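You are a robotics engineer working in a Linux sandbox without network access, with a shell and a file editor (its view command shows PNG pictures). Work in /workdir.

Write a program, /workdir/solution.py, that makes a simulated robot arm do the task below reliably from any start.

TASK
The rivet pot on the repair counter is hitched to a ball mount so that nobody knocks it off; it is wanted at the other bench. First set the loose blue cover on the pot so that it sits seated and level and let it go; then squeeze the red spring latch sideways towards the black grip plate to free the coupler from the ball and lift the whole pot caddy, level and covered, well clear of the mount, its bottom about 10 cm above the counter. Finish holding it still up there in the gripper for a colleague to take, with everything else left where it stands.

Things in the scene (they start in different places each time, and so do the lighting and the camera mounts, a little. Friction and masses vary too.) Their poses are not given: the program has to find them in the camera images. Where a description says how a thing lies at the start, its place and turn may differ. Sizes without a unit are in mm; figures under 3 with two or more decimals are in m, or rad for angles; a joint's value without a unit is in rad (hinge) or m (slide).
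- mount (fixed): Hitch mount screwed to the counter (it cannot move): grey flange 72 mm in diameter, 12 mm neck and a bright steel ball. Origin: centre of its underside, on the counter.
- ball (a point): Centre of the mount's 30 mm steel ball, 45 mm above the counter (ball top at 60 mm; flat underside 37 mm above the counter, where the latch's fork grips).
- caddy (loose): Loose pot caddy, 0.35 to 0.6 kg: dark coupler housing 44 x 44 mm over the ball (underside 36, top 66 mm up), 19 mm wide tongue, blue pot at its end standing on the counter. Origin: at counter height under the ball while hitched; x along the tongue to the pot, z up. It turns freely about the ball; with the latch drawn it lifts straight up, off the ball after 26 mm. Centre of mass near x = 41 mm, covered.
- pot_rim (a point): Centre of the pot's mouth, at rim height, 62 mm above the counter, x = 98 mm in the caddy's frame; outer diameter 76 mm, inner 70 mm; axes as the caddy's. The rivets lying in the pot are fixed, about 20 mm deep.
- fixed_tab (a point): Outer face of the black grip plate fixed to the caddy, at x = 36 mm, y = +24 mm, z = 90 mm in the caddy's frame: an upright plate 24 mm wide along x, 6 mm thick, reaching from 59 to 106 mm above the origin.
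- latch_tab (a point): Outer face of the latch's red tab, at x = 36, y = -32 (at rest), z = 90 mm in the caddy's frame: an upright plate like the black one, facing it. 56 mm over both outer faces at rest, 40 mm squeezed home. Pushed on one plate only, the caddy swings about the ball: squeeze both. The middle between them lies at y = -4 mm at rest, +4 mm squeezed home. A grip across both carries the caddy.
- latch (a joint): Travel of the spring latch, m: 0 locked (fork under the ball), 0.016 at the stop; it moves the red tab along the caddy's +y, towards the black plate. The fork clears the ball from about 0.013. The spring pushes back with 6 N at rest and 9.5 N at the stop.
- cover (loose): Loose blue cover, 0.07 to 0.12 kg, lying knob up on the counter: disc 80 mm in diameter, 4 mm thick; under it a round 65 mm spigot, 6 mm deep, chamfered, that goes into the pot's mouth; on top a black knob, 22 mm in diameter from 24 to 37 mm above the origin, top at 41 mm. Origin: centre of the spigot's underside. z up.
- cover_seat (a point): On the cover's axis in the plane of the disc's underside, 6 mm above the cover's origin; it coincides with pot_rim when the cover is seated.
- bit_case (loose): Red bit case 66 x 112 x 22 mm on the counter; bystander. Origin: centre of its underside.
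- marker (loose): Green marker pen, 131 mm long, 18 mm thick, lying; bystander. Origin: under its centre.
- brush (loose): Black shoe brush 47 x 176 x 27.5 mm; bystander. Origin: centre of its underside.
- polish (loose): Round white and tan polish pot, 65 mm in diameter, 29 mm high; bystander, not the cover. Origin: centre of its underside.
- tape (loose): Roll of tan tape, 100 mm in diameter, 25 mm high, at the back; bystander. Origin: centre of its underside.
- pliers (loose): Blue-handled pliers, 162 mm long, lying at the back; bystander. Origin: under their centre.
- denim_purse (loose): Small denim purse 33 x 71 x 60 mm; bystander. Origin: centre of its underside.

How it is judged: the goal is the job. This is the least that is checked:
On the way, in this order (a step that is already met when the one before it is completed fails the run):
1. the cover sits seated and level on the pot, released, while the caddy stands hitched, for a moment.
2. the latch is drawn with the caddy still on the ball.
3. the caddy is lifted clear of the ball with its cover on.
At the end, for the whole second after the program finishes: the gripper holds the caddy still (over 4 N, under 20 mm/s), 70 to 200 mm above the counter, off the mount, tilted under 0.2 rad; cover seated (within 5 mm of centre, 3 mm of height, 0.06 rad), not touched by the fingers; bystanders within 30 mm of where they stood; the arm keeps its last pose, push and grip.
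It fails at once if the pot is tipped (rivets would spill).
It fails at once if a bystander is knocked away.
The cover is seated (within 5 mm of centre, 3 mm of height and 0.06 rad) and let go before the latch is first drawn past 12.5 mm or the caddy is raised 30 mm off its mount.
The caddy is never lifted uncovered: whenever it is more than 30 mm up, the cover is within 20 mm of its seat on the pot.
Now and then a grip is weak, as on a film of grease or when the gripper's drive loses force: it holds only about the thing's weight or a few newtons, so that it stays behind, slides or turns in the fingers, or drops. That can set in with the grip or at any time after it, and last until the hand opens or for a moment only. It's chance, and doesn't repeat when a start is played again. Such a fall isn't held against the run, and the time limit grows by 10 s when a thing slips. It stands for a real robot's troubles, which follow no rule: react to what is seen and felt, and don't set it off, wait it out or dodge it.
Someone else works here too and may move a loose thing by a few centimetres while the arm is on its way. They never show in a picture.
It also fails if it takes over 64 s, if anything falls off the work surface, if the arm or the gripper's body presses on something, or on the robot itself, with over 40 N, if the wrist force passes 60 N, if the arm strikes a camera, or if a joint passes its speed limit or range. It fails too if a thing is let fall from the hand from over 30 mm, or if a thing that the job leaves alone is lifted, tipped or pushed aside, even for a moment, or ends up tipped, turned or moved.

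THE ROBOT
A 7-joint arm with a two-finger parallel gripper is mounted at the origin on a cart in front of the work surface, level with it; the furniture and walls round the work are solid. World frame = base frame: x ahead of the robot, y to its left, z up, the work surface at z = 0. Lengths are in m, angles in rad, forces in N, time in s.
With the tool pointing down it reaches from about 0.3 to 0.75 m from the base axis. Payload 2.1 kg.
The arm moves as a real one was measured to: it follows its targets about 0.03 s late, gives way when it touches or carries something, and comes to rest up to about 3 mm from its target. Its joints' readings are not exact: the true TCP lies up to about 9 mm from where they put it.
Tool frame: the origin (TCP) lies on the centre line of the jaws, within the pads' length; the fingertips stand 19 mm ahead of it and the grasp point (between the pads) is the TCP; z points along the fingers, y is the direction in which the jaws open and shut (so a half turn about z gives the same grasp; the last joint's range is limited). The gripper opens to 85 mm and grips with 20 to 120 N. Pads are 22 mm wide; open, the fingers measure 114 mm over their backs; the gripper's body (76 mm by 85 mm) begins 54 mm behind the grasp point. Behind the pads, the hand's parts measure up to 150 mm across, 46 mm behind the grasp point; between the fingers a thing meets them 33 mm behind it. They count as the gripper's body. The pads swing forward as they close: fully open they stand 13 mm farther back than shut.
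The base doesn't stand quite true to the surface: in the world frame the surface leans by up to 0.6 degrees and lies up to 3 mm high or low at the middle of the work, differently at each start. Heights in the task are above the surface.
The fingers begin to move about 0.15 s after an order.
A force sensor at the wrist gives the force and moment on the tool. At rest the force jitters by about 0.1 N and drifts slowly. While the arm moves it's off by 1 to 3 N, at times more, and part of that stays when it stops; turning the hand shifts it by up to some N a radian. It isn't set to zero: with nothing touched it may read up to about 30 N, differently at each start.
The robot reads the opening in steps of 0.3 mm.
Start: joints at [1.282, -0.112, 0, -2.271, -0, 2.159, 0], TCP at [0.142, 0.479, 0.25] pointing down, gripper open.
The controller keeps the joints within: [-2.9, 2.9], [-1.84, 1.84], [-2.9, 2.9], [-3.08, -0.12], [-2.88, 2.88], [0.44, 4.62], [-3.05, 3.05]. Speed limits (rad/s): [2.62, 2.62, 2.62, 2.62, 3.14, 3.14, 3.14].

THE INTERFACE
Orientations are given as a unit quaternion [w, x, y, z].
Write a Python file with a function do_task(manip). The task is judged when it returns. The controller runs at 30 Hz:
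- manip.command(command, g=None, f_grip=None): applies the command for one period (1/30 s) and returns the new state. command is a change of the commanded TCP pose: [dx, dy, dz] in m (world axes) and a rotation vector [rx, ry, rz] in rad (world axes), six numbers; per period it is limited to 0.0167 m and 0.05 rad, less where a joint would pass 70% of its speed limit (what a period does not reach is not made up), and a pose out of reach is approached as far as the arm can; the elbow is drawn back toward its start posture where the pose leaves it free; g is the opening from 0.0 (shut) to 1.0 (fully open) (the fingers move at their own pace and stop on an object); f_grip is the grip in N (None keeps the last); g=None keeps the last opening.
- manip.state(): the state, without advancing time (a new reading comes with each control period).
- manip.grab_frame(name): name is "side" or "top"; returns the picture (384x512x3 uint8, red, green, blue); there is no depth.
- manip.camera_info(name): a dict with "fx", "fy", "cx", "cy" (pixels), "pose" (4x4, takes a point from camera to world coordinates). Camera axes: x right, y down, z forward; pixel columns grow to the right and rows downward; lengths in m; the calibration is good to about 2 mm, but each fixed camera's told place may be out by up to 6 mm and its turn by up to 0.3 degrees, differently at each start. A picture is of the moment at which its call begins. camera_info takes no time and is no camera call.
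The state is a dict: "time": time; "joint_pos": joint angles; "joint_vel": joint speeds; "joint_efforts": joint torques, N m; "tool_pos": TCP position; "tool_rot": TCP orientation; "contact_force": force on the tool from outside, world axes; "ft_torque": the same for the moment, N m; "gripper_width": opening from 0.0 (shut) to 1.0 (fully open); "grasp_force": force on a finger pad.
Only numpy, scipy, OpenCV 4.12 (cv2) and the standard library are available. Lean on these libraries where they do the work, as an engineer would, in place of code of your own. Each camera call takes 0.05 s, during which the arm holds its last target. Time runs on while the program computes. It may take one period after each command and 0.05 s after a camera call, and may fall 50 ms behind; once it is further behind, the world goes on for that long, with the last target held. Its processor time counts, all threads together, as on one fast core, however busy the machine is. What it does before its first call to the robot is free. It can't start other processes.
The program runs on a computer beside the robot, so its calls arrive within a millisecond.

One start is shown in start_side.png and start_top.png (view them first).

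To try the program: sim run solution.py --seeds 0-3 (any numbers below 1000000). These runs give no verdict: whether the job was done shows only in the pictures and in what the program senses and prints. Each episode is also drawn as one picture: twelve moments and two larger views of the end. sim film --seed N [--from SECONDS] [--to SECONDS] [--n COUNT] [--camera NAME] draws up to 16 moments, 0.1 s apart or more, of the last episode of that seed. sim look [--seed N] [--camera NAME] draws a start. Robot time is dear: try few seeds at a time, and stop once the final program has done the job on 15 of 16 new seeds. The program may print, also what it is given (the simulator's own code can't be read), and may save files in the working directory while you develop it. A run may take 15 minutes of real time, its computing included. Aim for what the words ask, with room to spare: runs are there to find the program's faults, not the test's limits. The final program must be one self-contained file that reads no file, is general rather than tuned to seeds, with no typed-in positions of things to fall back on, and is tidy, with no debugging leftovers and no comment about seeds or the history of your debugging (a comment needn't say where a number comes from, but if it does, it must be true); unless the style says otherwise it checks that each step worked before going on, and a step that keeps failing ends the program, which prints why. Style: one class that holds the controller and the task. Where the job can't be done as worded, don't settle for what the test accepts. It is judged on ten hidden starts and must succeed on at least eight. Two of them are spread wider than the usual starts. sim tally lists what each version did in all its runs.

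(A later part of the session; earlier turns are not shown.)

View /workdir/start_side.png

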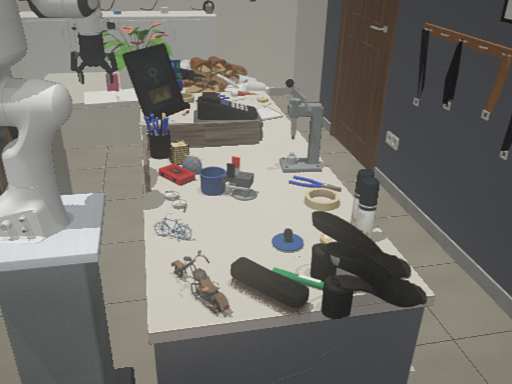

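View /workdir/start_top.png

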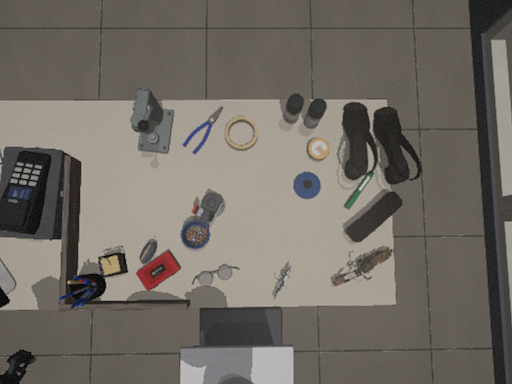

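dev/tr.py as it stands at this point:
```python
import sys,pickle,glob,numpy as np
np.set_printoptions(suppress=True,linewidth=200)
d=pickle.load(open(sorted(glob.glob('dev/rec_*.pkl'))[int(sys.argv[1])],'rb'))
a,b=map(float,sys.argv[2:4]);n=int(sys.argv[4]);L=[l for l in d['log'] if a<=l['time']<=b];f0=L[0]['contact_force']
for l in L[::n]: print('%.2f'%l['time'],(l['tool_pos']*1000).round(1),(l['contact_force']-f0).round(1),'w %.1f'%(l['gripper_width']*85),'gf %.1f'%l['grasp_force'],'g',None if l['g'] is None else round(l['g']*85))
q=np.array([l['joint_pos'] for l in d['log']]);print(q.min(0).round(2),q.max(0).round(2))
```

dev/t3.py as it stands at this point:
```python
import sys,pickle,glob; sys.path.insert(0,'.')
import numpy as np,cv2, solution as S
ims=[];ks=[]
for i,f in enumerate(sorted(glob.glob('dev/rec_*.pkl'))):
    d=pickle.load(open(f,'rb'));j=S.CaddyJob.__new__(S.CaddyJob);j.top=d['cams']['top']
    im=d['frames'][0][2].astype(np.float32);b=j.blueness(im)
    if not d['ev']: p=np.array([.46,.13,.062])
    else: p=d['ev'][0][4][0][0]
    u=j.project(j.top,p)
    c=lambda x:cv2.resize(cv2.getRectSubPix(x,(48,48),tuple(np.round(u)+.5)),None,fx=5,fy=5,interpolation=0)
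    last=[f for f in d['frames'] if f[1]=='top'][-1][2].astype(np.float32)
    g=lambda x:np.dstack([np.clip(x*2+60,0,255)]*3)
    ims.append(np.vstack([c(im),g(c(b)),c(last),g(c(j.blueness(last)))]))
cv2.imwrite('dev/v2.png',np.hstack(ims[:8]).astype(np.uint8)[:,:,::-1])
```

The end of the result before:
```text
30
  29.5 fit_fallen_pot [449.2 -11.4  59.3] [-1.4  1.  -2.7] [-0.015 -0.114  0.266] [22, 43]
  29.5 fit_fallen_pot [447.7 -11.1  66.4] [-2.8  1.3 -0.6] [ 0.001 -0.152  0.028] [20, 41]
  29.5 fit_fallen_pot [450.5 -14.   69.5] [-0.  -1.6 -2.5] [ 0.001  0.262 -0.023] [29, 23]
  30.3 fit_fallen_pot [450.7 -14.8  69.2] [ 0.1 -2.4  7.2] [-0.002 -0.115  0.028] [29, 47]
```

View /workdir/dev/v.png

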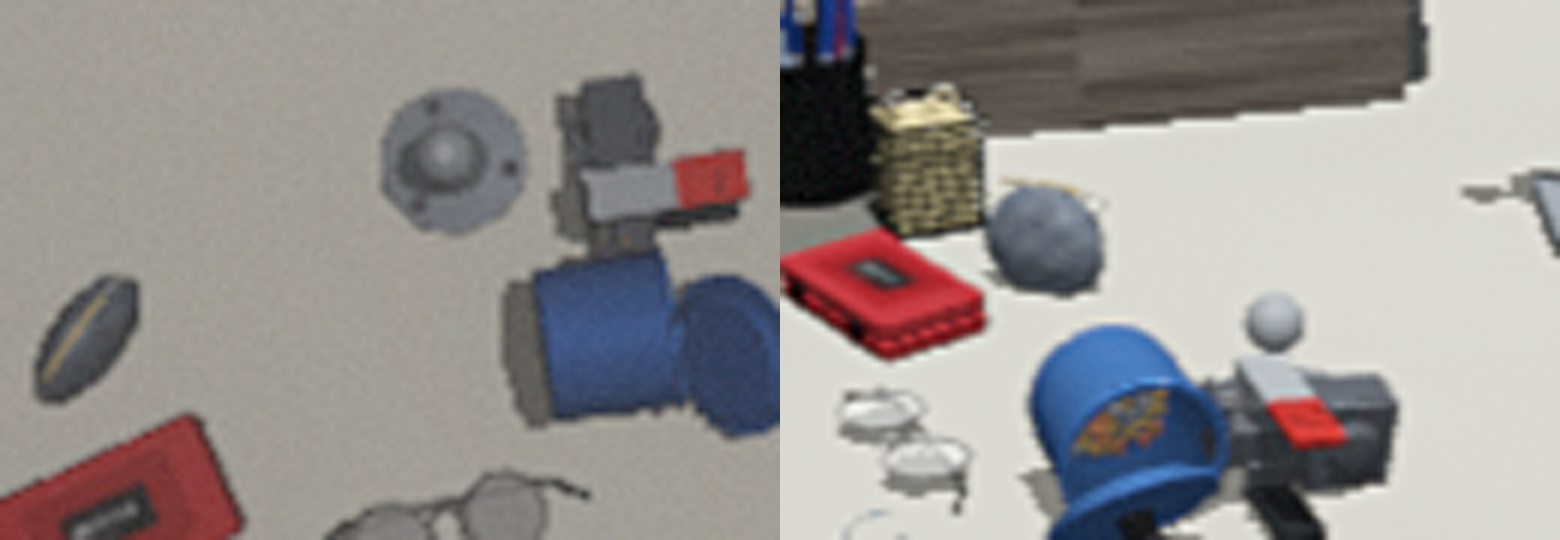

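```bash
cd /workdir; python3 - <<'E'
import re
s=open('solution.py').read()
for n in re.findall(r'^([A-Z_]+) =',s,re.M)+re.findall(r'def (\w+)',s)+re.findall(r'self\.(\w+) =',s):
    if len(re.findall(r'\b'+n+r'\b',s))<2: print('unused',n)
print(len(s.splitlines()))
E
sim run solution.py --seeds 1000-1007
```

```text
unused __init__
unused do_task
931
seed 1000: ran (29.57 s, 0.12 s of it while the program computed)
  peaks (forces smoothed over 0.04 s; joint_speed as a share of its limit): {'wrist_N': 6.33, 'joint_speed': 0.64}; upsets: ['cover was moved 30 mm at 1.9 s']
  printed:
    the cover came to rest -0.5 mm above its seat
    the cover lies 1.3 mm from the pot's centre
    holding the caddy 101 mm up, tilted 0.00 rad, with 70 N
seed 1001: ran (28.32 s, 0.34 s of it while the program computed)
  peaks (forces smoothed over 0.04 s; joint_speed as a share of its limit): {'wrist_N': 5.96, 'joint_speed': 0.73}; upsets: ['cover was moved 31 mm at 2.7 s']
  printed:
    the cover came to rest -1.5 mm above its seat
    the cover lies 0.6 mm from the pot's centre
    holding the caddy 100 mm up, tilted 0.03 rad, with 70 N
seed 1002: ran (27.51 s, 0.23 s of it while the program computed)
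  peaks (forces smoothed over 0.04 s; joint_speed as a share of its limit): {'wrist_N': 7.35, 'joint_speed': 0.63}
  printed:
    the cover came to rest -0.2 mm above its seat
    the cover lies 1.8 mm from the pot's centre
    holding the caddy 100 mm up, tilted 0.01 rad, with 71 N
seed 1003: ran (28.28 s, 0.13 s of it while the program computed)
  peaks (forces smoothed over 0.04 s; joint_speed as a share of its limit): {'wrist_N': 7.37, 'joint_speed': 0.56}; upsets: ['cover was moved 34 mm at 2.0 s']
  printed:
    the cover came to rest 0.3 mm above its seat
    the cover lies 0.4 mm from the pot's centre
    holding the caddy 100 mm up, tilted 0.02 rad, with 70 N
seed 1004: ran (28.02 s, 0.23 s of it while the program computed)
  peaks (forces smoothed over 0.04 s; joint_speed as a share of its limit): {'wrist_N': 7.44, 'joint_speed': 0.73}; upsets: ['cover was moved 32 mm at 1.9 s']
  printed:
    the cover came to rest -1.9 mm above its seat
    the cover lies 1.5 mm from the pot's centre
    holding the caddy 98 mm up, tilted 0.00 rad, with 71 N
seed 1005: ran (28.9 s, 0.35 s of it while the program computed)
  peaks (forces smoothed over 0.04 s; joint_speed as a share of its limit): {'wrist_N': 6.79, 'joint_speed': 0.64}
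  printed:
    the cover came to rest -1.5 mm above its seat
    the cover lies 0.6 mm from the pot's centre
    holding the caddy 99 mm up, tilted 0.02 rad, with 71 N
seed 1006: ran (40.79 s, 0.26 s of it while the program computed)
  peaks (forces smoothed over 0.04 s; joint_speed as a share of its limit): {'wrist_N': 6.53, 'joint_speed': 0.62}; upsets: ['cover was moved 27 mm at 2.4 s']
  printed:
    10.3 s: the grip on the knob is weak
    the cover came to rest -1.0 mm above its seat
    the cover lies 1.8 mm from the pot's centre
    holding the caddy 100 mm up, tilted 0.00 rad, with 70 N
seed 1007: ran (54.48 s, 0.39 s of it while the program computed)
  peaks (forces smoothed over 0.04 s; joint_speed as a share of its limit): {'wrist_N': 10.04, 'joint_speed': 0.63}; upsets: ['cover was moved 19 mm at 1.9 s']
  printed:
    11.2 s: the grip on the knob is weak
    24.9 s: the grip on the knob is weak
    the cover came to rest -0.8 mm above its seat
    the cover lies 1.5 mm from the pot's centre
    holding the caddy 100 mm up, tilted 0.01 rad, with 70 N
seed 1000 drawn, picture: /workdir/pics/film_54_1000.png
seed 1001 drawn, picture: /workdir/pics/film_54_1001.png
seed 1002 drawn, picture: /workdir/pics/film_54_1002.png
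seed 1003 drawn, picture: /workdir/pics/film_54_1003.png
seed 1004 drawn, picture: /workdir/pics/film_54_1004.png
seed 1005 drawn, picture: /workdir/pics/film_54_1005.png
seed 1006 drawn, picture: /workdir/pics/film_54_1006.png
seed 1007 drawn, picture: /workdir/pics/film_54_1007.png
8 run
```

```bash
cd /workdir; cat > dev/ends.py <<'E'
import sys,glob,cv2,numpy as np
ims=[]
for s in sys.argv[1:]:
    im=cv2.imread(sorted(glob.glob('pics/film_*_%s.png'%s))[-1])[675:,600:]
    x=cv2.resize(im[70:310,170:410],None,fx=2,fy=2,interpolation=cv2.INTER_CUBIC);cv2.putText(x,s,(4,24),0,.8,(0,255,255),2);ims.append(x)
cv2.imwrite('dev/v.png',np.vstack([np.hstack(ims[i:i+4]) for i in range(0,len(ims),4)]))
E
python3 dev/ends.py $(seq 1000 1007); p=$(sim film --seed 1007 --from 22.8 --to 27.3 --n 16 --camera side | sed 's/picture: //'); python3 -c "
import cv2,numpy as np
im=cv2.imread('$p');h,w=im.shape[0]//4,im.shape[1]//4
t=[cv2.resize(im[r*h+70:r*h+180,c*w+95:c*w+225],None,fx=3,fy=3,interpolation=cv2.INTER_CUBIC) for r in range(4) for c in range(4)]
cv2.imwrite('dev/v2.png',np.vstack([np.hstack(t[i:i+4]) for i in range(0,16,4)]))"
```

View /workdir/dev/v.png

View /workdir/dev/v2.png

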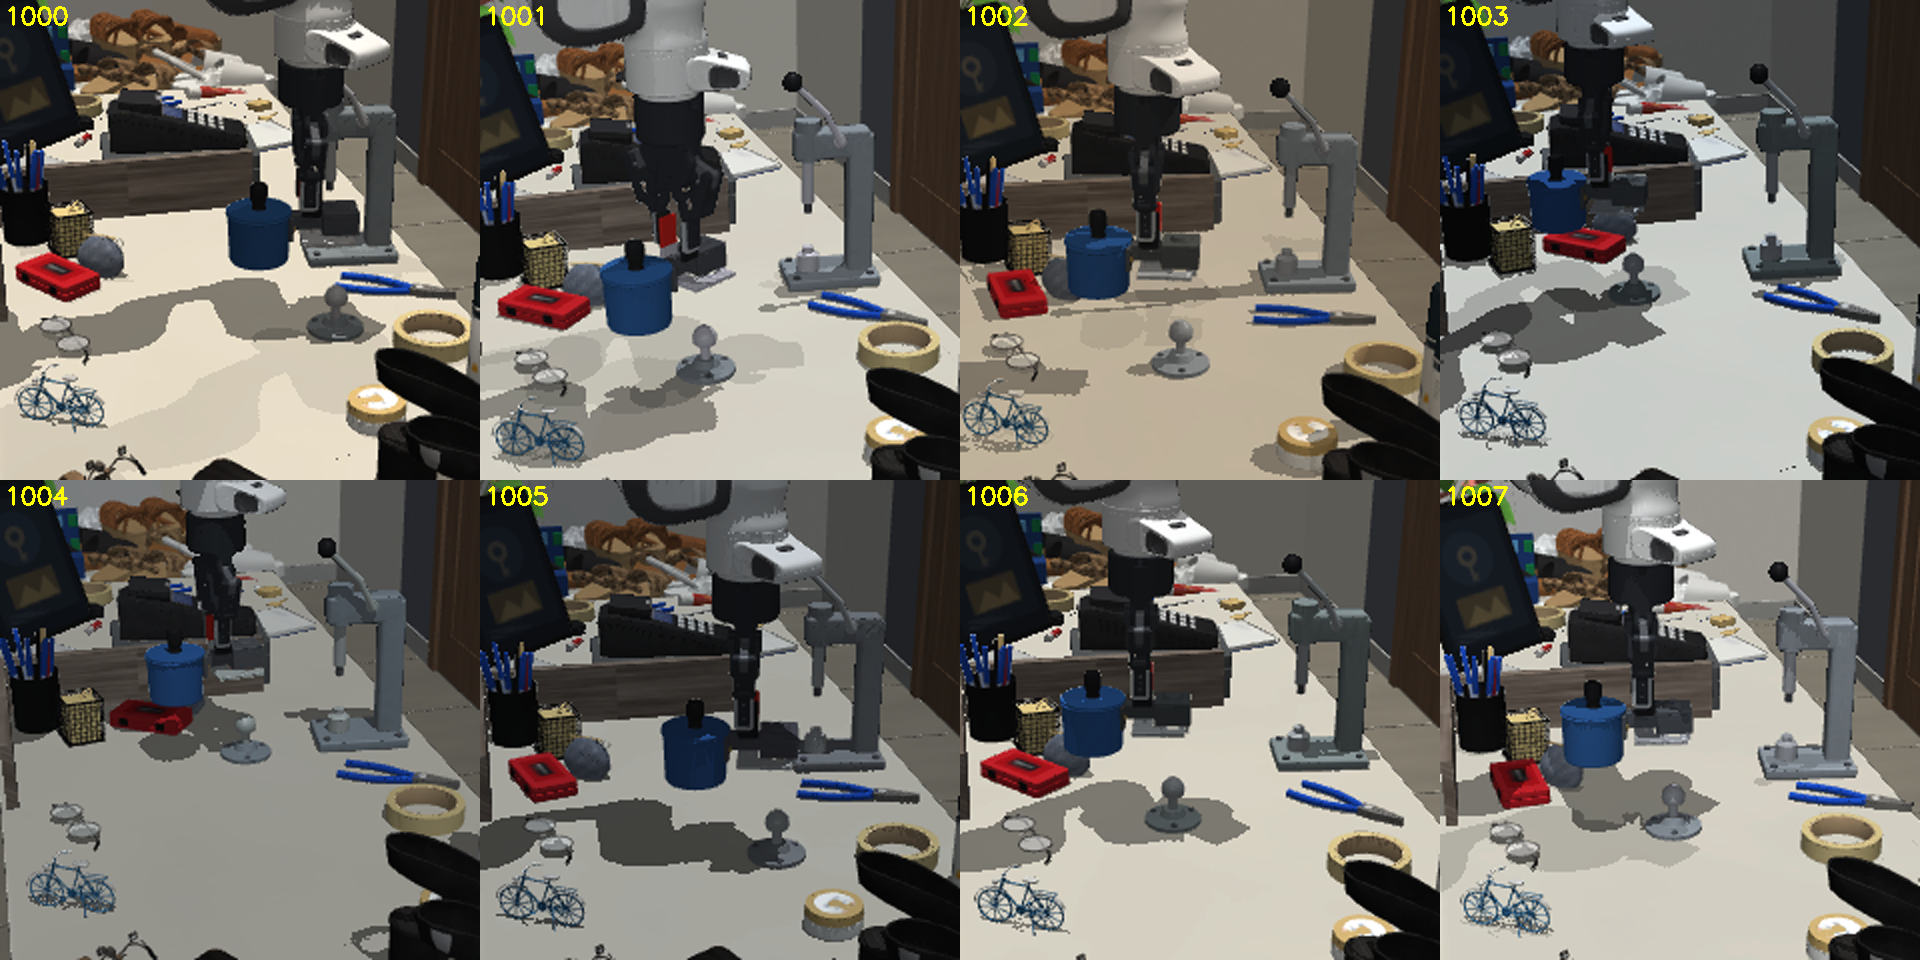

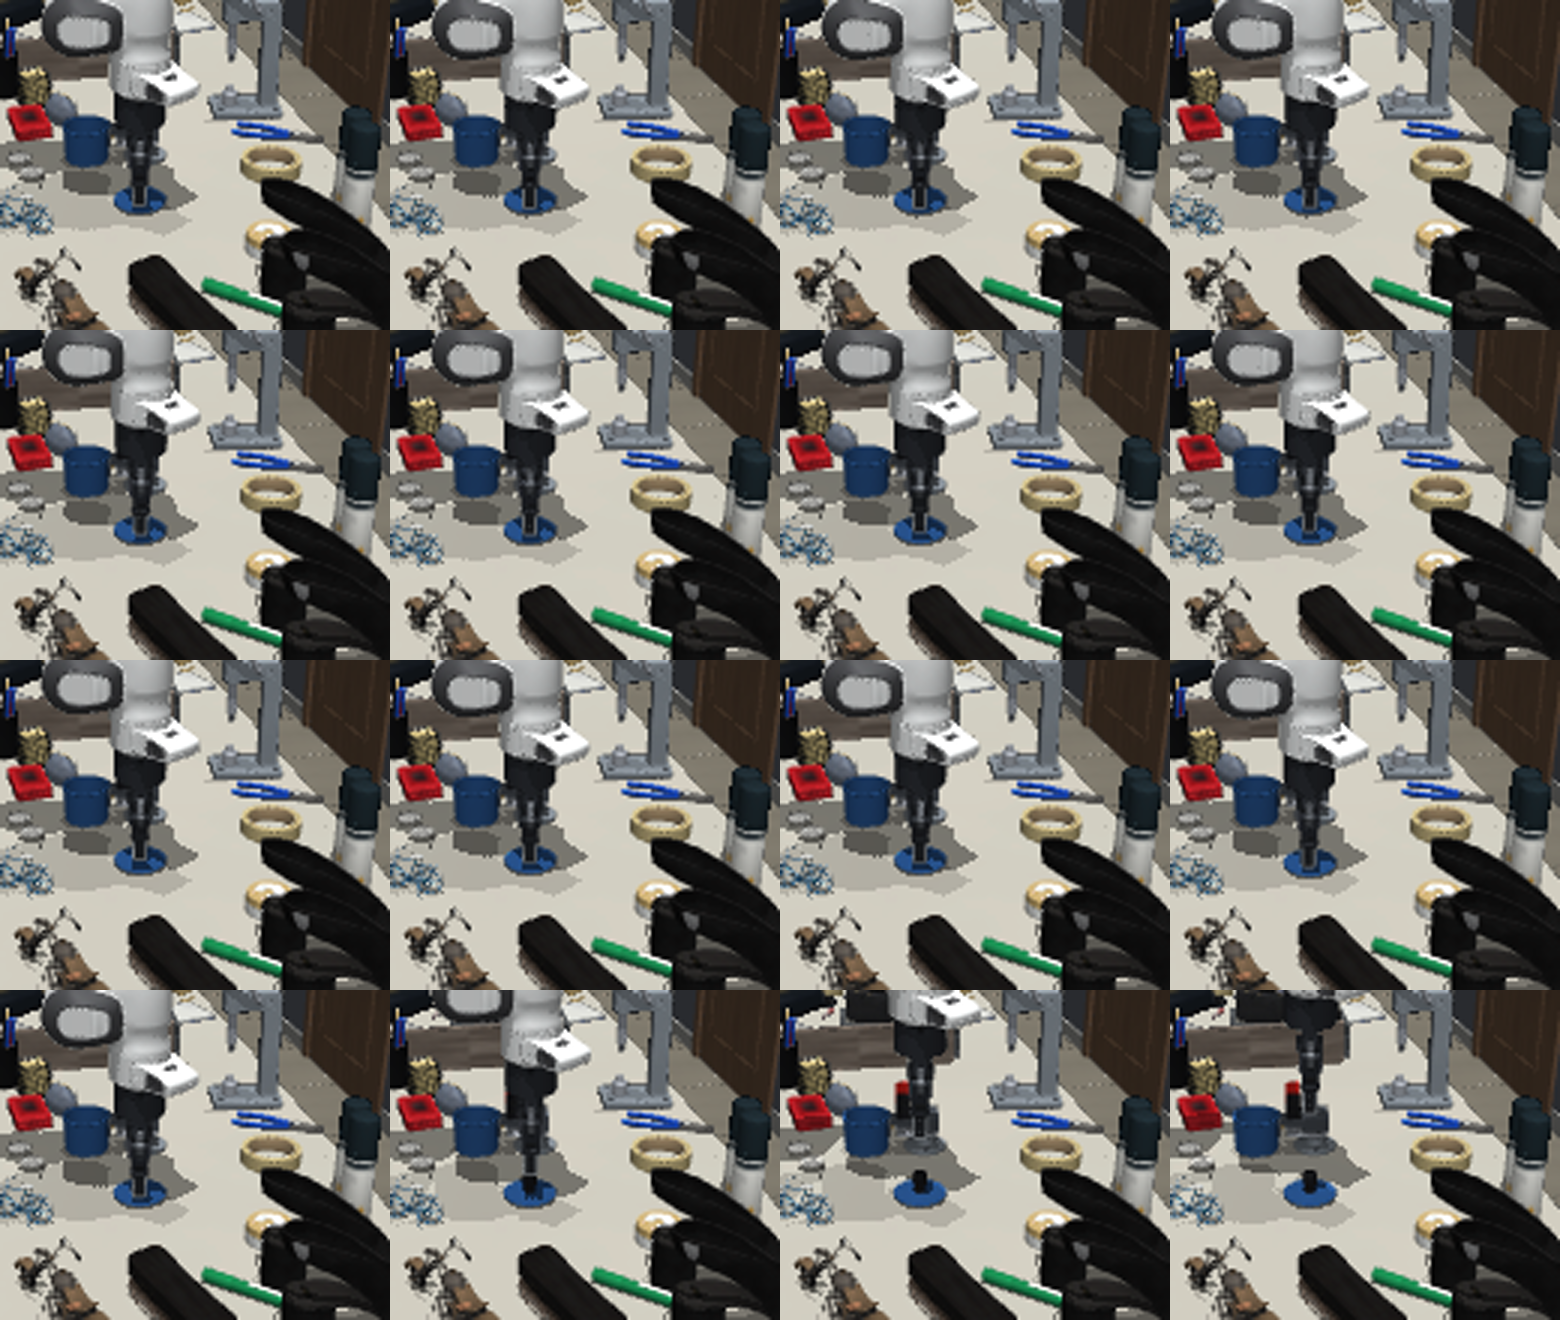

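```bash
cd /workdir; python3 dev/tr.py 32 8.6 9.9 2; sim run solution.py --seeds 1008-1015; python3 dev/ends.py $(seq 1008 1015); sim tally | tail -8
```

View /workdir/dev/v.png

```text
8.62 [ 582.9 -160.4   34.3] [0. 0. 0.] w 54.8 gf 0.0 g 55
8.69 [ 582.9 -160.5   34.3] [ 0.2 -0.2  0.1] w 54.8 gf 0.0 g 0
8.76 [ 582.8 -160.8   34.4] [-0.  -0.3  0.3] w 54.8 gf 0.0 g 0
8.82 [ 582.8 -161.    34.4] [ 0.2 -0.4  0.1] w 49.2 gf 0.0 g 0
8.89 [ 582.8 -160.9   34.4] [-0.2 -0.4  0.4] w 39.5 gf 0.0 g 0
8.96 [ 582.8 -160.7   34.3] [ 0.3 -0.2  0.3] w 29.4 gf 0.0 g 0
9.03 [ 582.9 -160.7   34.5] [0.4 0.2 0.5] w 20.4 gf 39.5 g 0
9.09 [ 583.1 -160.8   34.9] [ 0.6 -0.4  0. ] w 20.4 gf 39.0 g 0
9.21 [ 582.6 -160.7   34.6] [ 0.  -0.   0.2] w 20.4 gf 39.1 g 0
9.28 [ 582.6 -160.7   34.6] [ 0.3 -0.3 -0.5] w 20.4 gf 31.3 g 0
9.34 [ 582.9 -160.8   35.2] [ 0.3 -0.3 -0.7] w 21.1 gf 14.5 g 0
9.41 [ 583.4 -160.9   36.2] [ 0.6 -0.4  0.1] w 21.1 gf 13.5 g 0
9.47 [ 583.4 -160.9   36.7] [ 0.7 -0.1 -0. ] w 21.1 gf 13.4 g 0
9.54 [ 583.1 -160.8   36.6] [ 0.3 -0.  -0.6] w 21.1 gf 13.4 g 0
9.61 [ 583.  -160.9   36.5] [ 0.2  0.  -0.6] w 21.1 gf 13.4 g 0
9.68 [ 582.7 -160.7   36.2] [ 0.4  0.  -0.1] w 21.1 gf 13.4 g 0
9.74 [ 581.9 -160.5   34.6] [-0.2 -0.5  0.1] w 21.1 gf 13.4 g 0
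9.81 [ 581.7 -160.4   32.3] [-3.9  0.6 20.7] w 21.1 gf 25.7 g 0
9.88 [ 582.8 -161.    32.7] [ 0.5 -0.2  1.1] w 21.4 gf 7.2 g 0
[-0.26 -0.41 -0.54 -2.66 -0.36  2.16 -0.19] [ 1.28  0.54  0.33 -1.93  0.18  3.05  0.46]
seed 1008: ran (28.24 s, 0.12 s of it while the program computed)
  peaks (forces smoothed over 0.04 s; joint_speed as a share of its limit): {'wrist_N': 6.36, 'joint_speed': 0.64}; upsets: ['cover was moved 19 mm at 2.1 s']
  printed:
    the cover came to rest -0.6 mm above its seat
    the cover lies 0.6 mm from the pot's centre
    holding the caddy 100 mm up, tilted 0.00 rad, with 70 N
seed 1009: ran (28.32 s, 0.14 s of it while the program computed)
  peaks (forces smoothed over 0.04 s; joint_speed as a share of its limit): {'wrist_N': 6.58, 'joint_speed': 0.69}; upsets: ['cover was moved 32 mm at 2.0 s']
  printed:
    the cover came to rest -0.3 mm above its seat
    the cover lies 1.5 mm from the pot's centre
    holding the caddy 100 mm up, tilted 0.00 rad, with 70 N
seed 1010: ran (27.81 s, 0.12 s of it while the program computed)
  peaks (forces smoothed over 0.04 s; joint_speed as a share of its limit): {'wrist_N': 6.81, 'joint_speed': 0.62}
  printed:
    the cover came to rest -1.3 mm above its seat
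    the cover lies 1.0 mm from the pot's centre
    holding the caddy 99 mm up, tilted 0.02 rad, with 71 N
seed 1011: ran (29.17 s, 0.19 s of it while the program computed)
  peaks (forces smoothed over 0.04 s; joint_speed as a share of its limit): {'wrist_N': 6.82, 'joint_speed': 0.73}; upsets: ['cover was moved 32 mm at 2.4 s']
  printed:
    the cover came to rest -1.5 mm above its seat
    the cover lies 1.0 mm from the pot's centre
    holding the caddy 101 mm up, tilted 0.04 rad, with 71 N
seed 1012: ran (28.03 s, 0.22 s of it while the program computed)
  peaks (forces smoothed over 0.04 s; joint_speed as a share of its limit): {'wrist_N': 5.62, 'joint_speed': 0.62}
  printed:
    the cover came to rest 0.3 mm above its seat
    the cover lies 0.7 mm from the pot's centre
    holding the caddy 101 mm up, tilted 0.00 rad, with 70 N
seed 1013: ran (28.5 s, 0.12 s of it while the program computed)
  peaks (forces smoothed over 0.04 s; joint_speed as a share of its limit): {'wrist_N': 5.99, 'joint_speed': 0.71}; upsets: ['cover was moved 30 mm at 2.3 s']
  printed:
    the cover came to rest -1.9 mm above its seat
    the cover lies 0.9 mm from the pot's centre
    holding the caddy 101 mm up, tilted 0.02 rad, with 70 N
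seed 1014: ran (28.27 s, 0.23 s of it while the program computed)
  peaks (forces smoothed over 0.04 s; joint_speed as a share of its limit): {'wrist_N': 7.92, 'joint_speed': 0.64}
  printed:
    the cover came to rest -1.0 mm above its seat
    the cover lies 0.4 mm from the pot's centre
    holding the caddy 101 mm up, tilted 0.00 rad, with 71 N
seed 1015: ran (27.66 s, 0.21 s of it while the program computed)
  peaks (forces smoothed over 0.04 s; joint_speed as a share of its limit): {'wrist_N': 7.07, 'joint_speed': 0.63}; upsets: ['cover was moved 29 mm at 2.5 s']
  printed:
    the cover came to rest -0.9 mm above its seat
    the cover lies 0.3 mm from the pot's centre
    holding the caddy 100 mm up, tilted 0.02 rad, with 71 N
seed 1008 drawn, picture: /workdir/pics/film_62_1008.png
seed 1009 drawn, picture: /workdir/pics/film_62_1009.png
seed 1010 drawn, picture: /workdir/pics/film_62_1010.png
seed 1011 drawn, picture: /workdir/pics/film_62_1011.png
seed 1012 drawn, picture: /workdir/pics/film_62_1012.png
seed 1013 drawn, picture: /workdir/pics/film_62_1013.png
seed 1014 drawn, picture: /workdir/pics/film_62_1014.png
seed 1015 drawn, picture: /workdir/pics/film_62_1015.png
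8 run
version 17, dev/prog.py: 2 runs, on seeds 14-15; peak wrist force 7 N, highest fall 0 mm, largest shift of a thing to be left alone 0 mm
version 18, dev/prog.py: 1 runs, on seeds 16; peak wrist force 8 N, highest fall 58 mm, largest shift of a thing to be left alone 0 mm
version 19, dev/prog.py: 1 runs, on seeds 17; peak wrist force 9 N, highest fall 15 mm, largest shift of a thing to be left alone 0 mm
version 20, dev/prog.py: 1 runs, on seeds 18; peak wrist force 61 N, highest fall 64 mm, largest shift of a thing to be left alone 0 mm
version 21, dev/prog.py: 1 runs, on seeds 19; peak wrist force 7 N, highest fall 0 mm, largest shift of a thing to be left alone 0 mm
version 22, dev/prog.py: 2 runs, on seeds 18,21; peak wrist force 19 N, highest fall 71 mm, largest shift of a thing to be left alone 0 mm
version 23, dev/prog.py: 1 runs, on seeds 22; peak wrist force 8 N, highest fall 6 mm, largest shift of a thing to be left alone 0 mm
version 24, solution.py as it stands: 16 runs, on seeds 1000-1015; peak wrist force 10 N, highest fall 50 mm, largest shift of a thing to be left alone 2 mm
```

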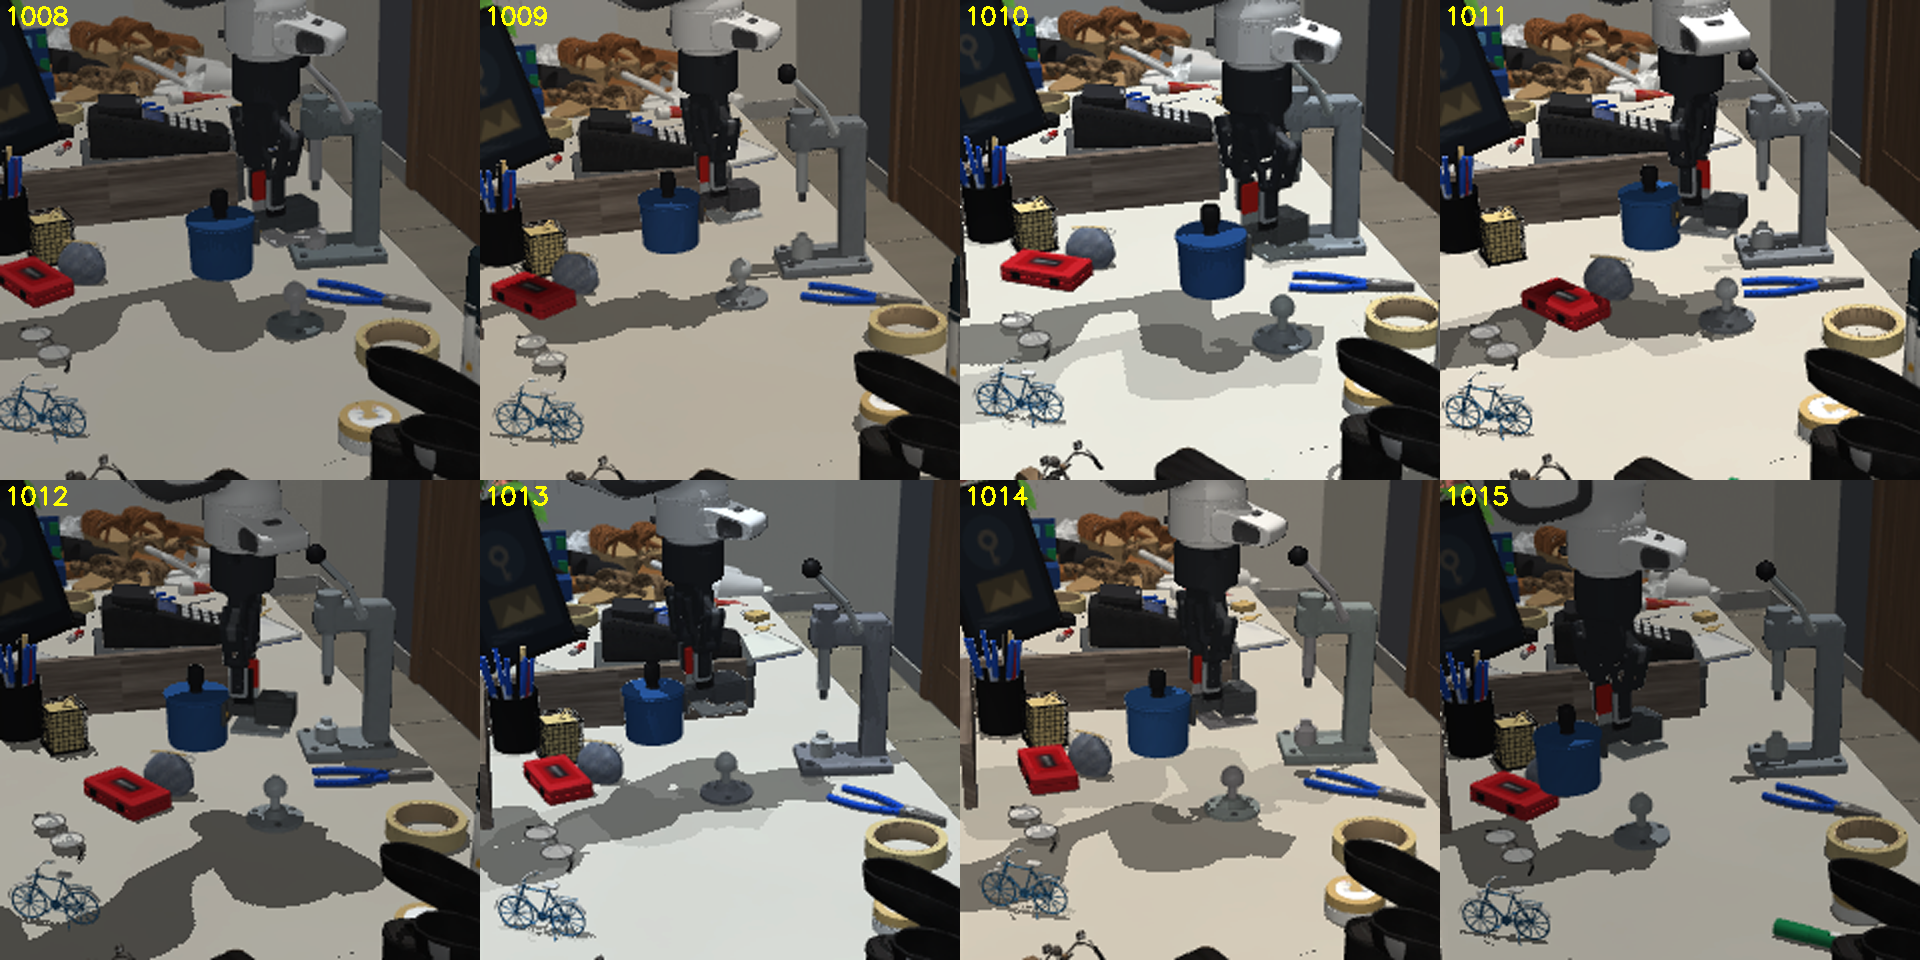

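```bash
cd /workdir; python3 - <<'E'
import subprocess,cv2,numpy as np
def film(s,a,b,n,c):
    o=subprocess.run(f'sim film --seed {s} --from {a} --to {b} --n {n} --camera {c}',shell=True,capture_output=True,text=True).stdout
    return cv2.imread(o.split('picture: ')[1].strip())
rows=[]
for s,a in((1006,10.0),(1007,10.9)):
    im=film(s,a,a+1.5,16,'side');h,w=im.shape[0]//4,im.shape[1]//4
    t=[cv2.resize(im[r*h+75:r*h+175,c*w+110:c*w+210],None,fx=2.4,fy=2.4,interpolation=cv2.INTER_CUBIC) for r in range(4) for c in range(4)]
    rows+=[np.hstack(t[:8]),np.hstack(t[8:])]
cv2.imwrite('dev/v2.png',np.vstack(rows))
print(film(1011,0,27,2,'top').shape)
E
```

View /workdir/dev/v2.png

```text
(450, 1200, 3)
```

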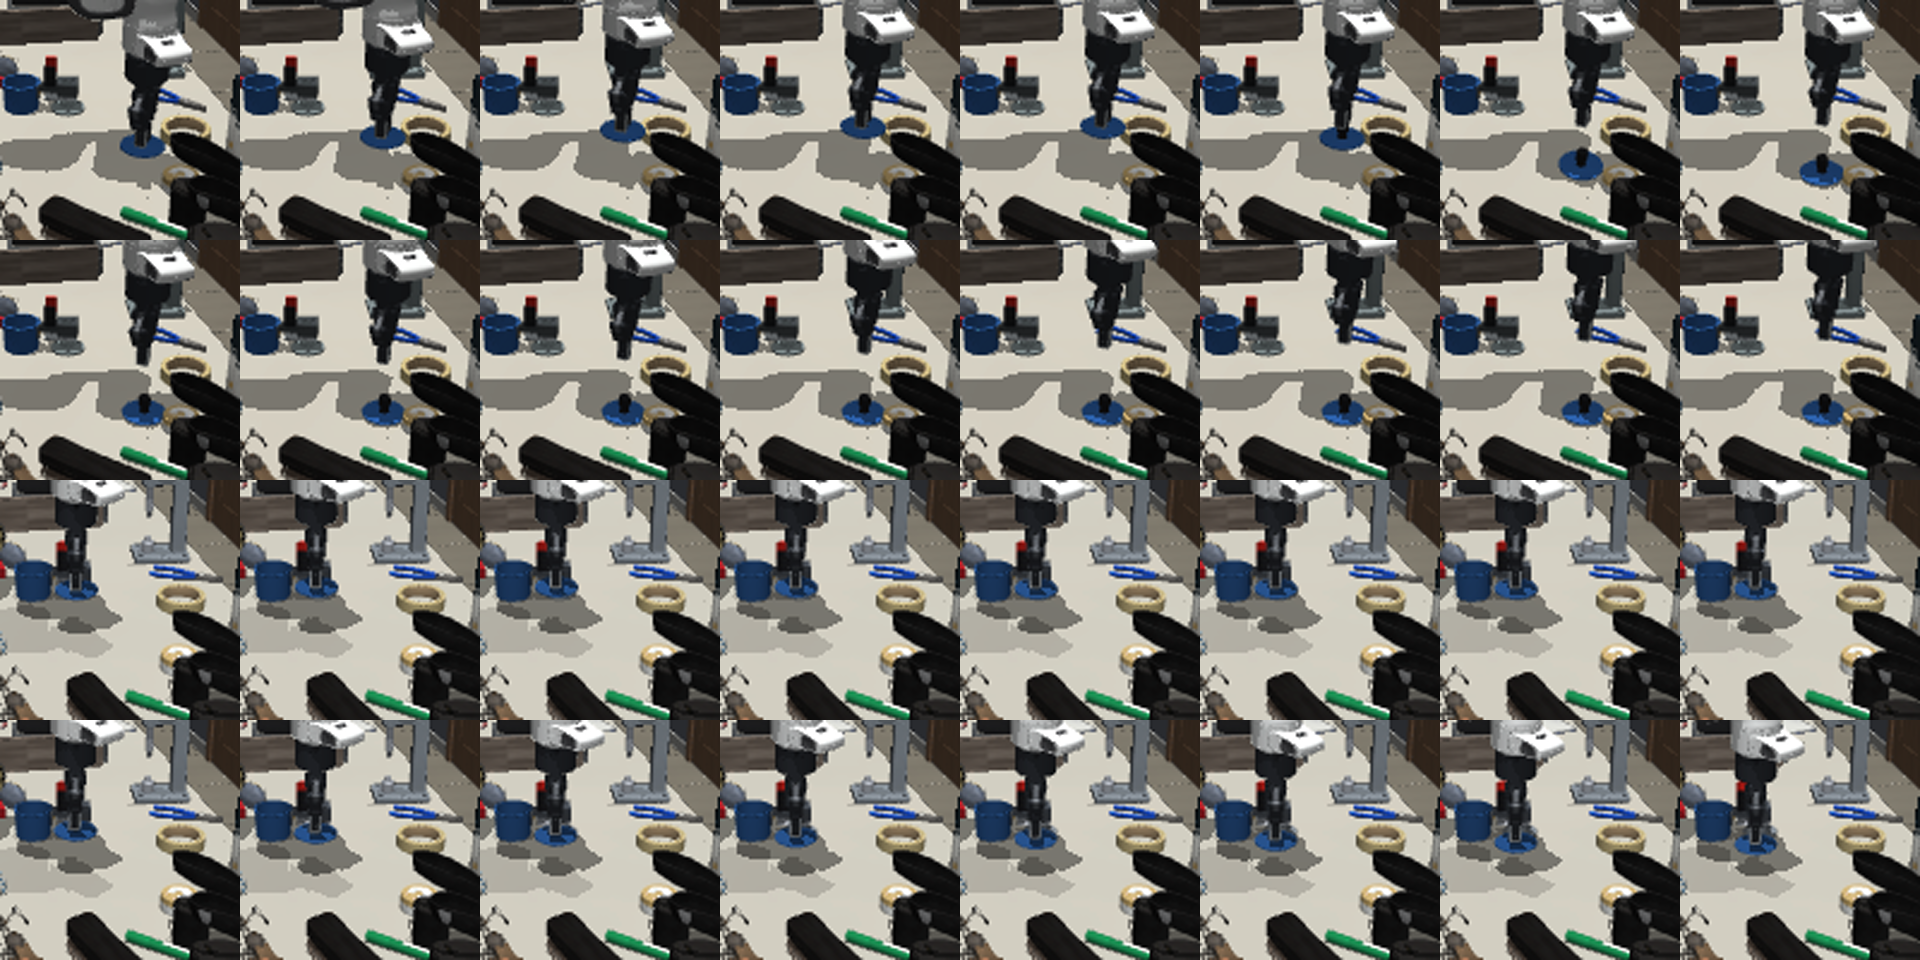

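```bash
cd /workdir; python3 - <<'E'
import subprocess,cv2,numpy as np
def film(s,a,b,n,c):
    o=subprocess.run(f'sim film --seed {s} --from {a} --to {b} --n {n} --camera {c}',shell=True,capture_output=True,text=True).stdout
    return cv2.imread(o.split('picture: ')[1].strip())
ims=[]
for s in range(1000,1016):
    im=film(s,0,70,2,'top');a,b=im[:,:600],im[:,600:]
    d=np.clip(np.abs(a.astype(int)-b).max(2)*4,0,255).astype(np.uint8)
    x=(a*.45).astype(np.uint8);x[...,2]=np.maximum(x[...,2],d)
    x=cv2.resize(x[100:360,140:500],None,fx=1.33,fy=1.33);cv2.putText(x,str(s),(4,24),0,.8,(0,255,255),2);ims.append(x)
cv2.imwrite('dev/v.png',np.vstack([np.hstack(ims[i:i+4]) for i in range(0,16,4)]))
E
```

View /workdir/dev/v.png

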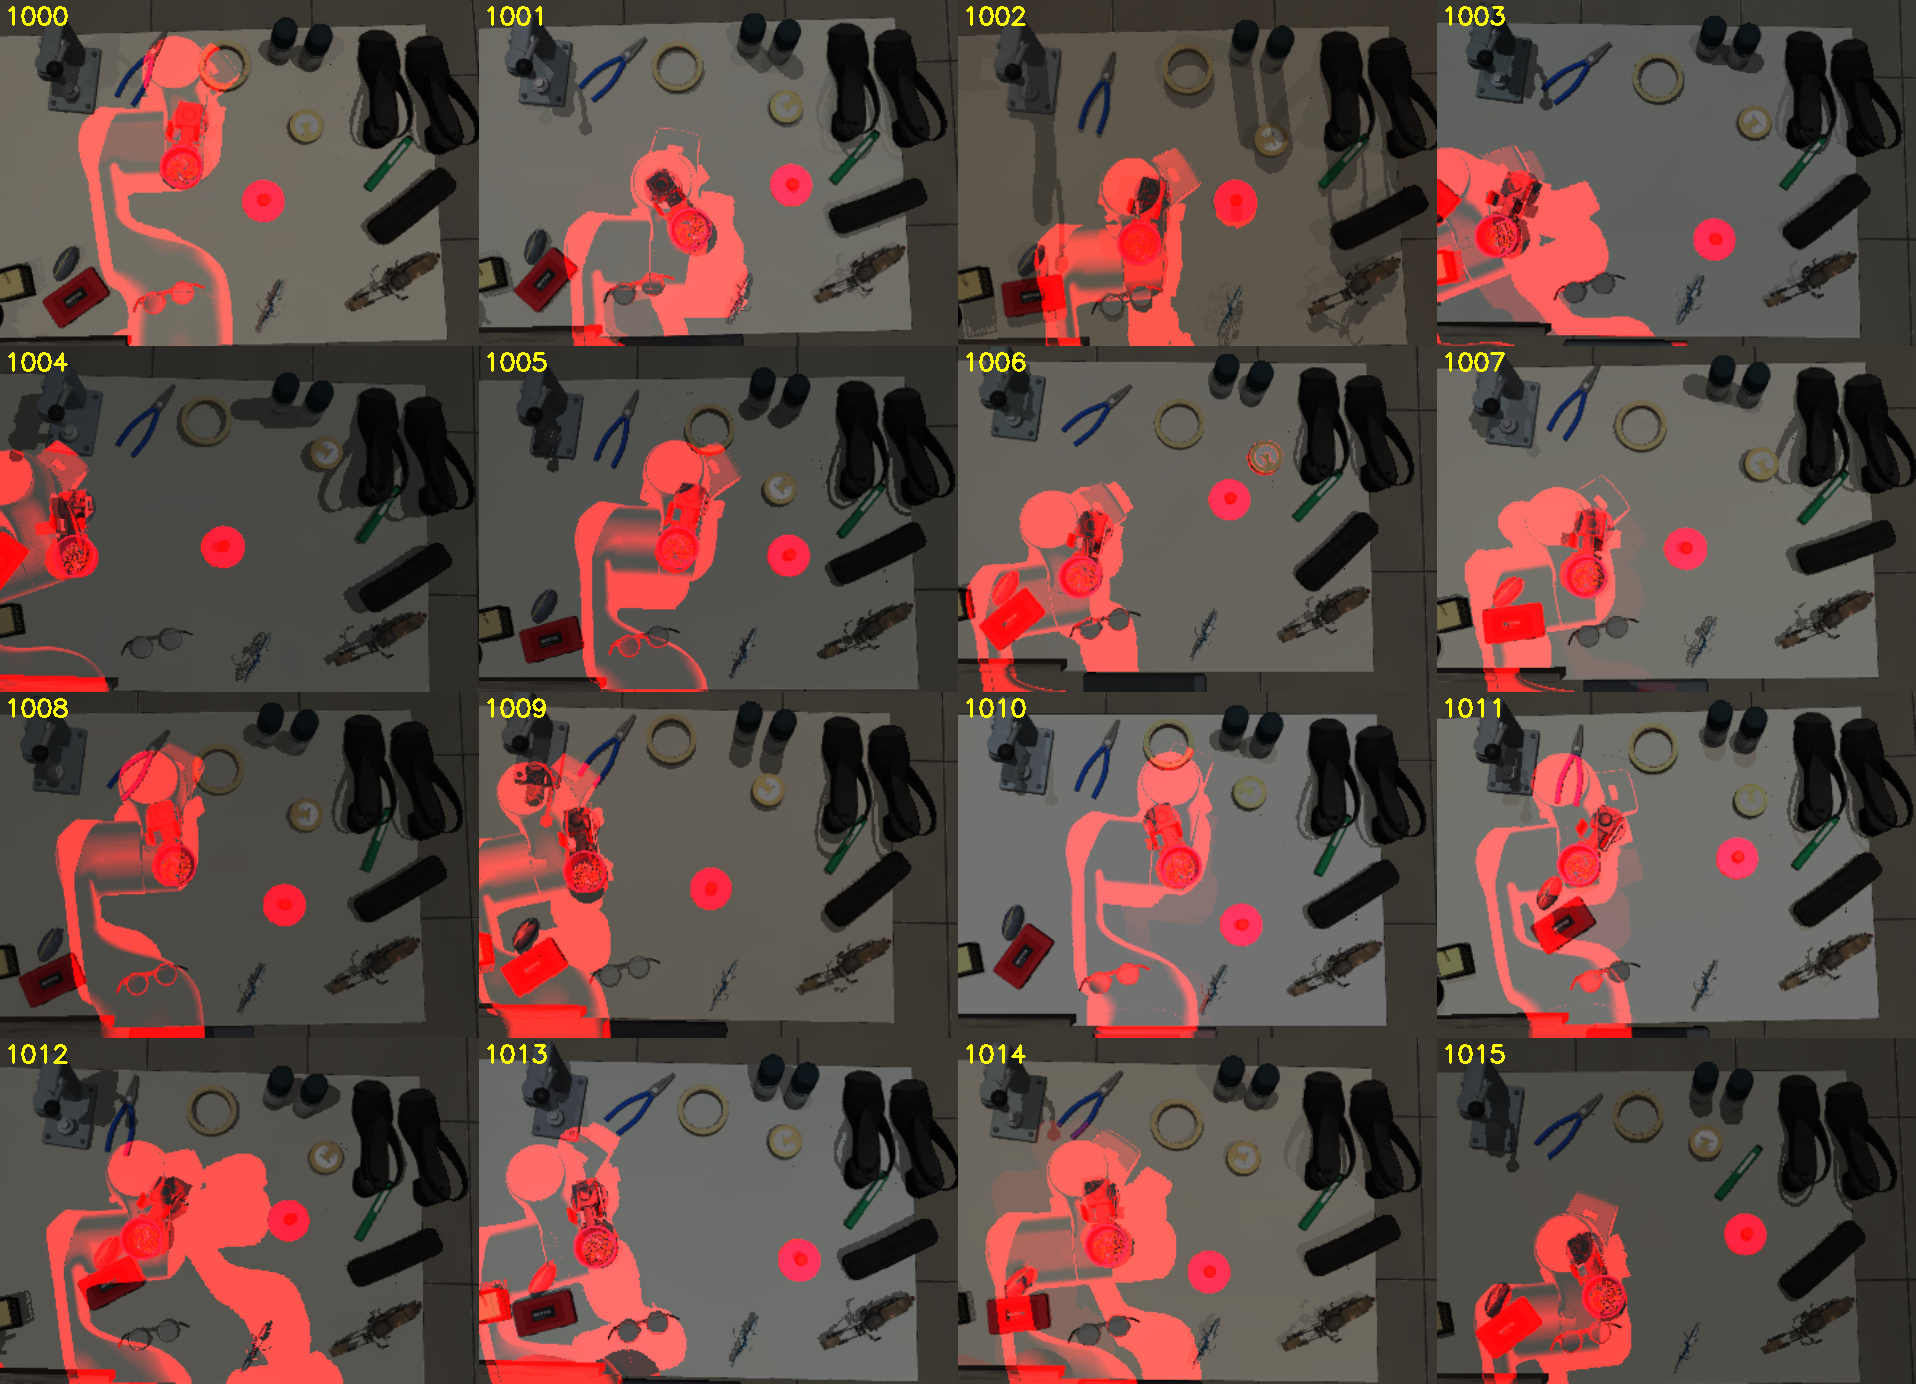

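```bash
cd /workdir && python3 -c "import ast;ast.parse(open('solution.py').read());print('parses')"; wc -l solution.py; sim tally
```

```text
parses
931 solution.py
versions 1-12: 20 runs
version 13, dev/grab.py: 6 runs, on seeds 15,20,23,25,40,48; peak wrist force 0 N, highest fall 0 mm, largest shift of a thing to be left alone 0 mm
version 14, dev/prog.py: 6 runs, on seeds 15,23,40,48,52-53; peak wrist force 7 N, highest fall 0 mm, largest shift of a thing to be left alone 0 mm
version 15, dev/prog.py: 4 runs, on seeds 3,15,23,52; peak wrist force 11 N, highest fall 0 mm, largest shift of a thing to be left alone 0 mm
version 16, dev/prog.py: 1 runs, on seeds 15; peak wrist force 11 N, highest fall 0 mm, largest shift of a thing to be left alone 0 mm
version 17, dev/prog.py: 2 runs, on seeds 14-15; peak wrist force 7 N, highest fall 0 mm, largest shift of a thing to be left alone 0 mm
version 18, dev/prog.py: 1 runs, on seeds 16; peak wrist force 8 N, highest fall 58 mm, largest shift of a thing to be left alone 0 mm
version 19, dev/prog.py: 1 runs, on seeds 17; peak wrist force 9 N, highest fall 15 mm, largest shift of a thing to be left alone 0 mm
version 20, dev/prog.py: 1 runs, on seeds 18; peak wrist force 61 N, highest fall 64 mm, largest shift of a thing to be left alone 0 mm
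version 21, dev/prog.py: 1 runs, on seeds 19; peak wrist force 7 N, highest fall 0 mm, largest shift of a thing to be left alone 0 mm
version 22, dev/prog.py: 2 runs, on seeds 18,21; peak wrist force 19 N, highest fall 71 mm, largest shift of a thing to be left alone 0 mm
version 23, dev/prog.py: 1 runs, on seeds 22; peak wrist force 8 N, highest fall 6 mm, largest shift of a thing to be left alone 0 mm
version 24, solution.py as it stands: 16 runs, on seeds 1000-1015; peak wrist force 10 N, highest fall 50 mm, largest shift of a thing to be left alone 2 mm
```

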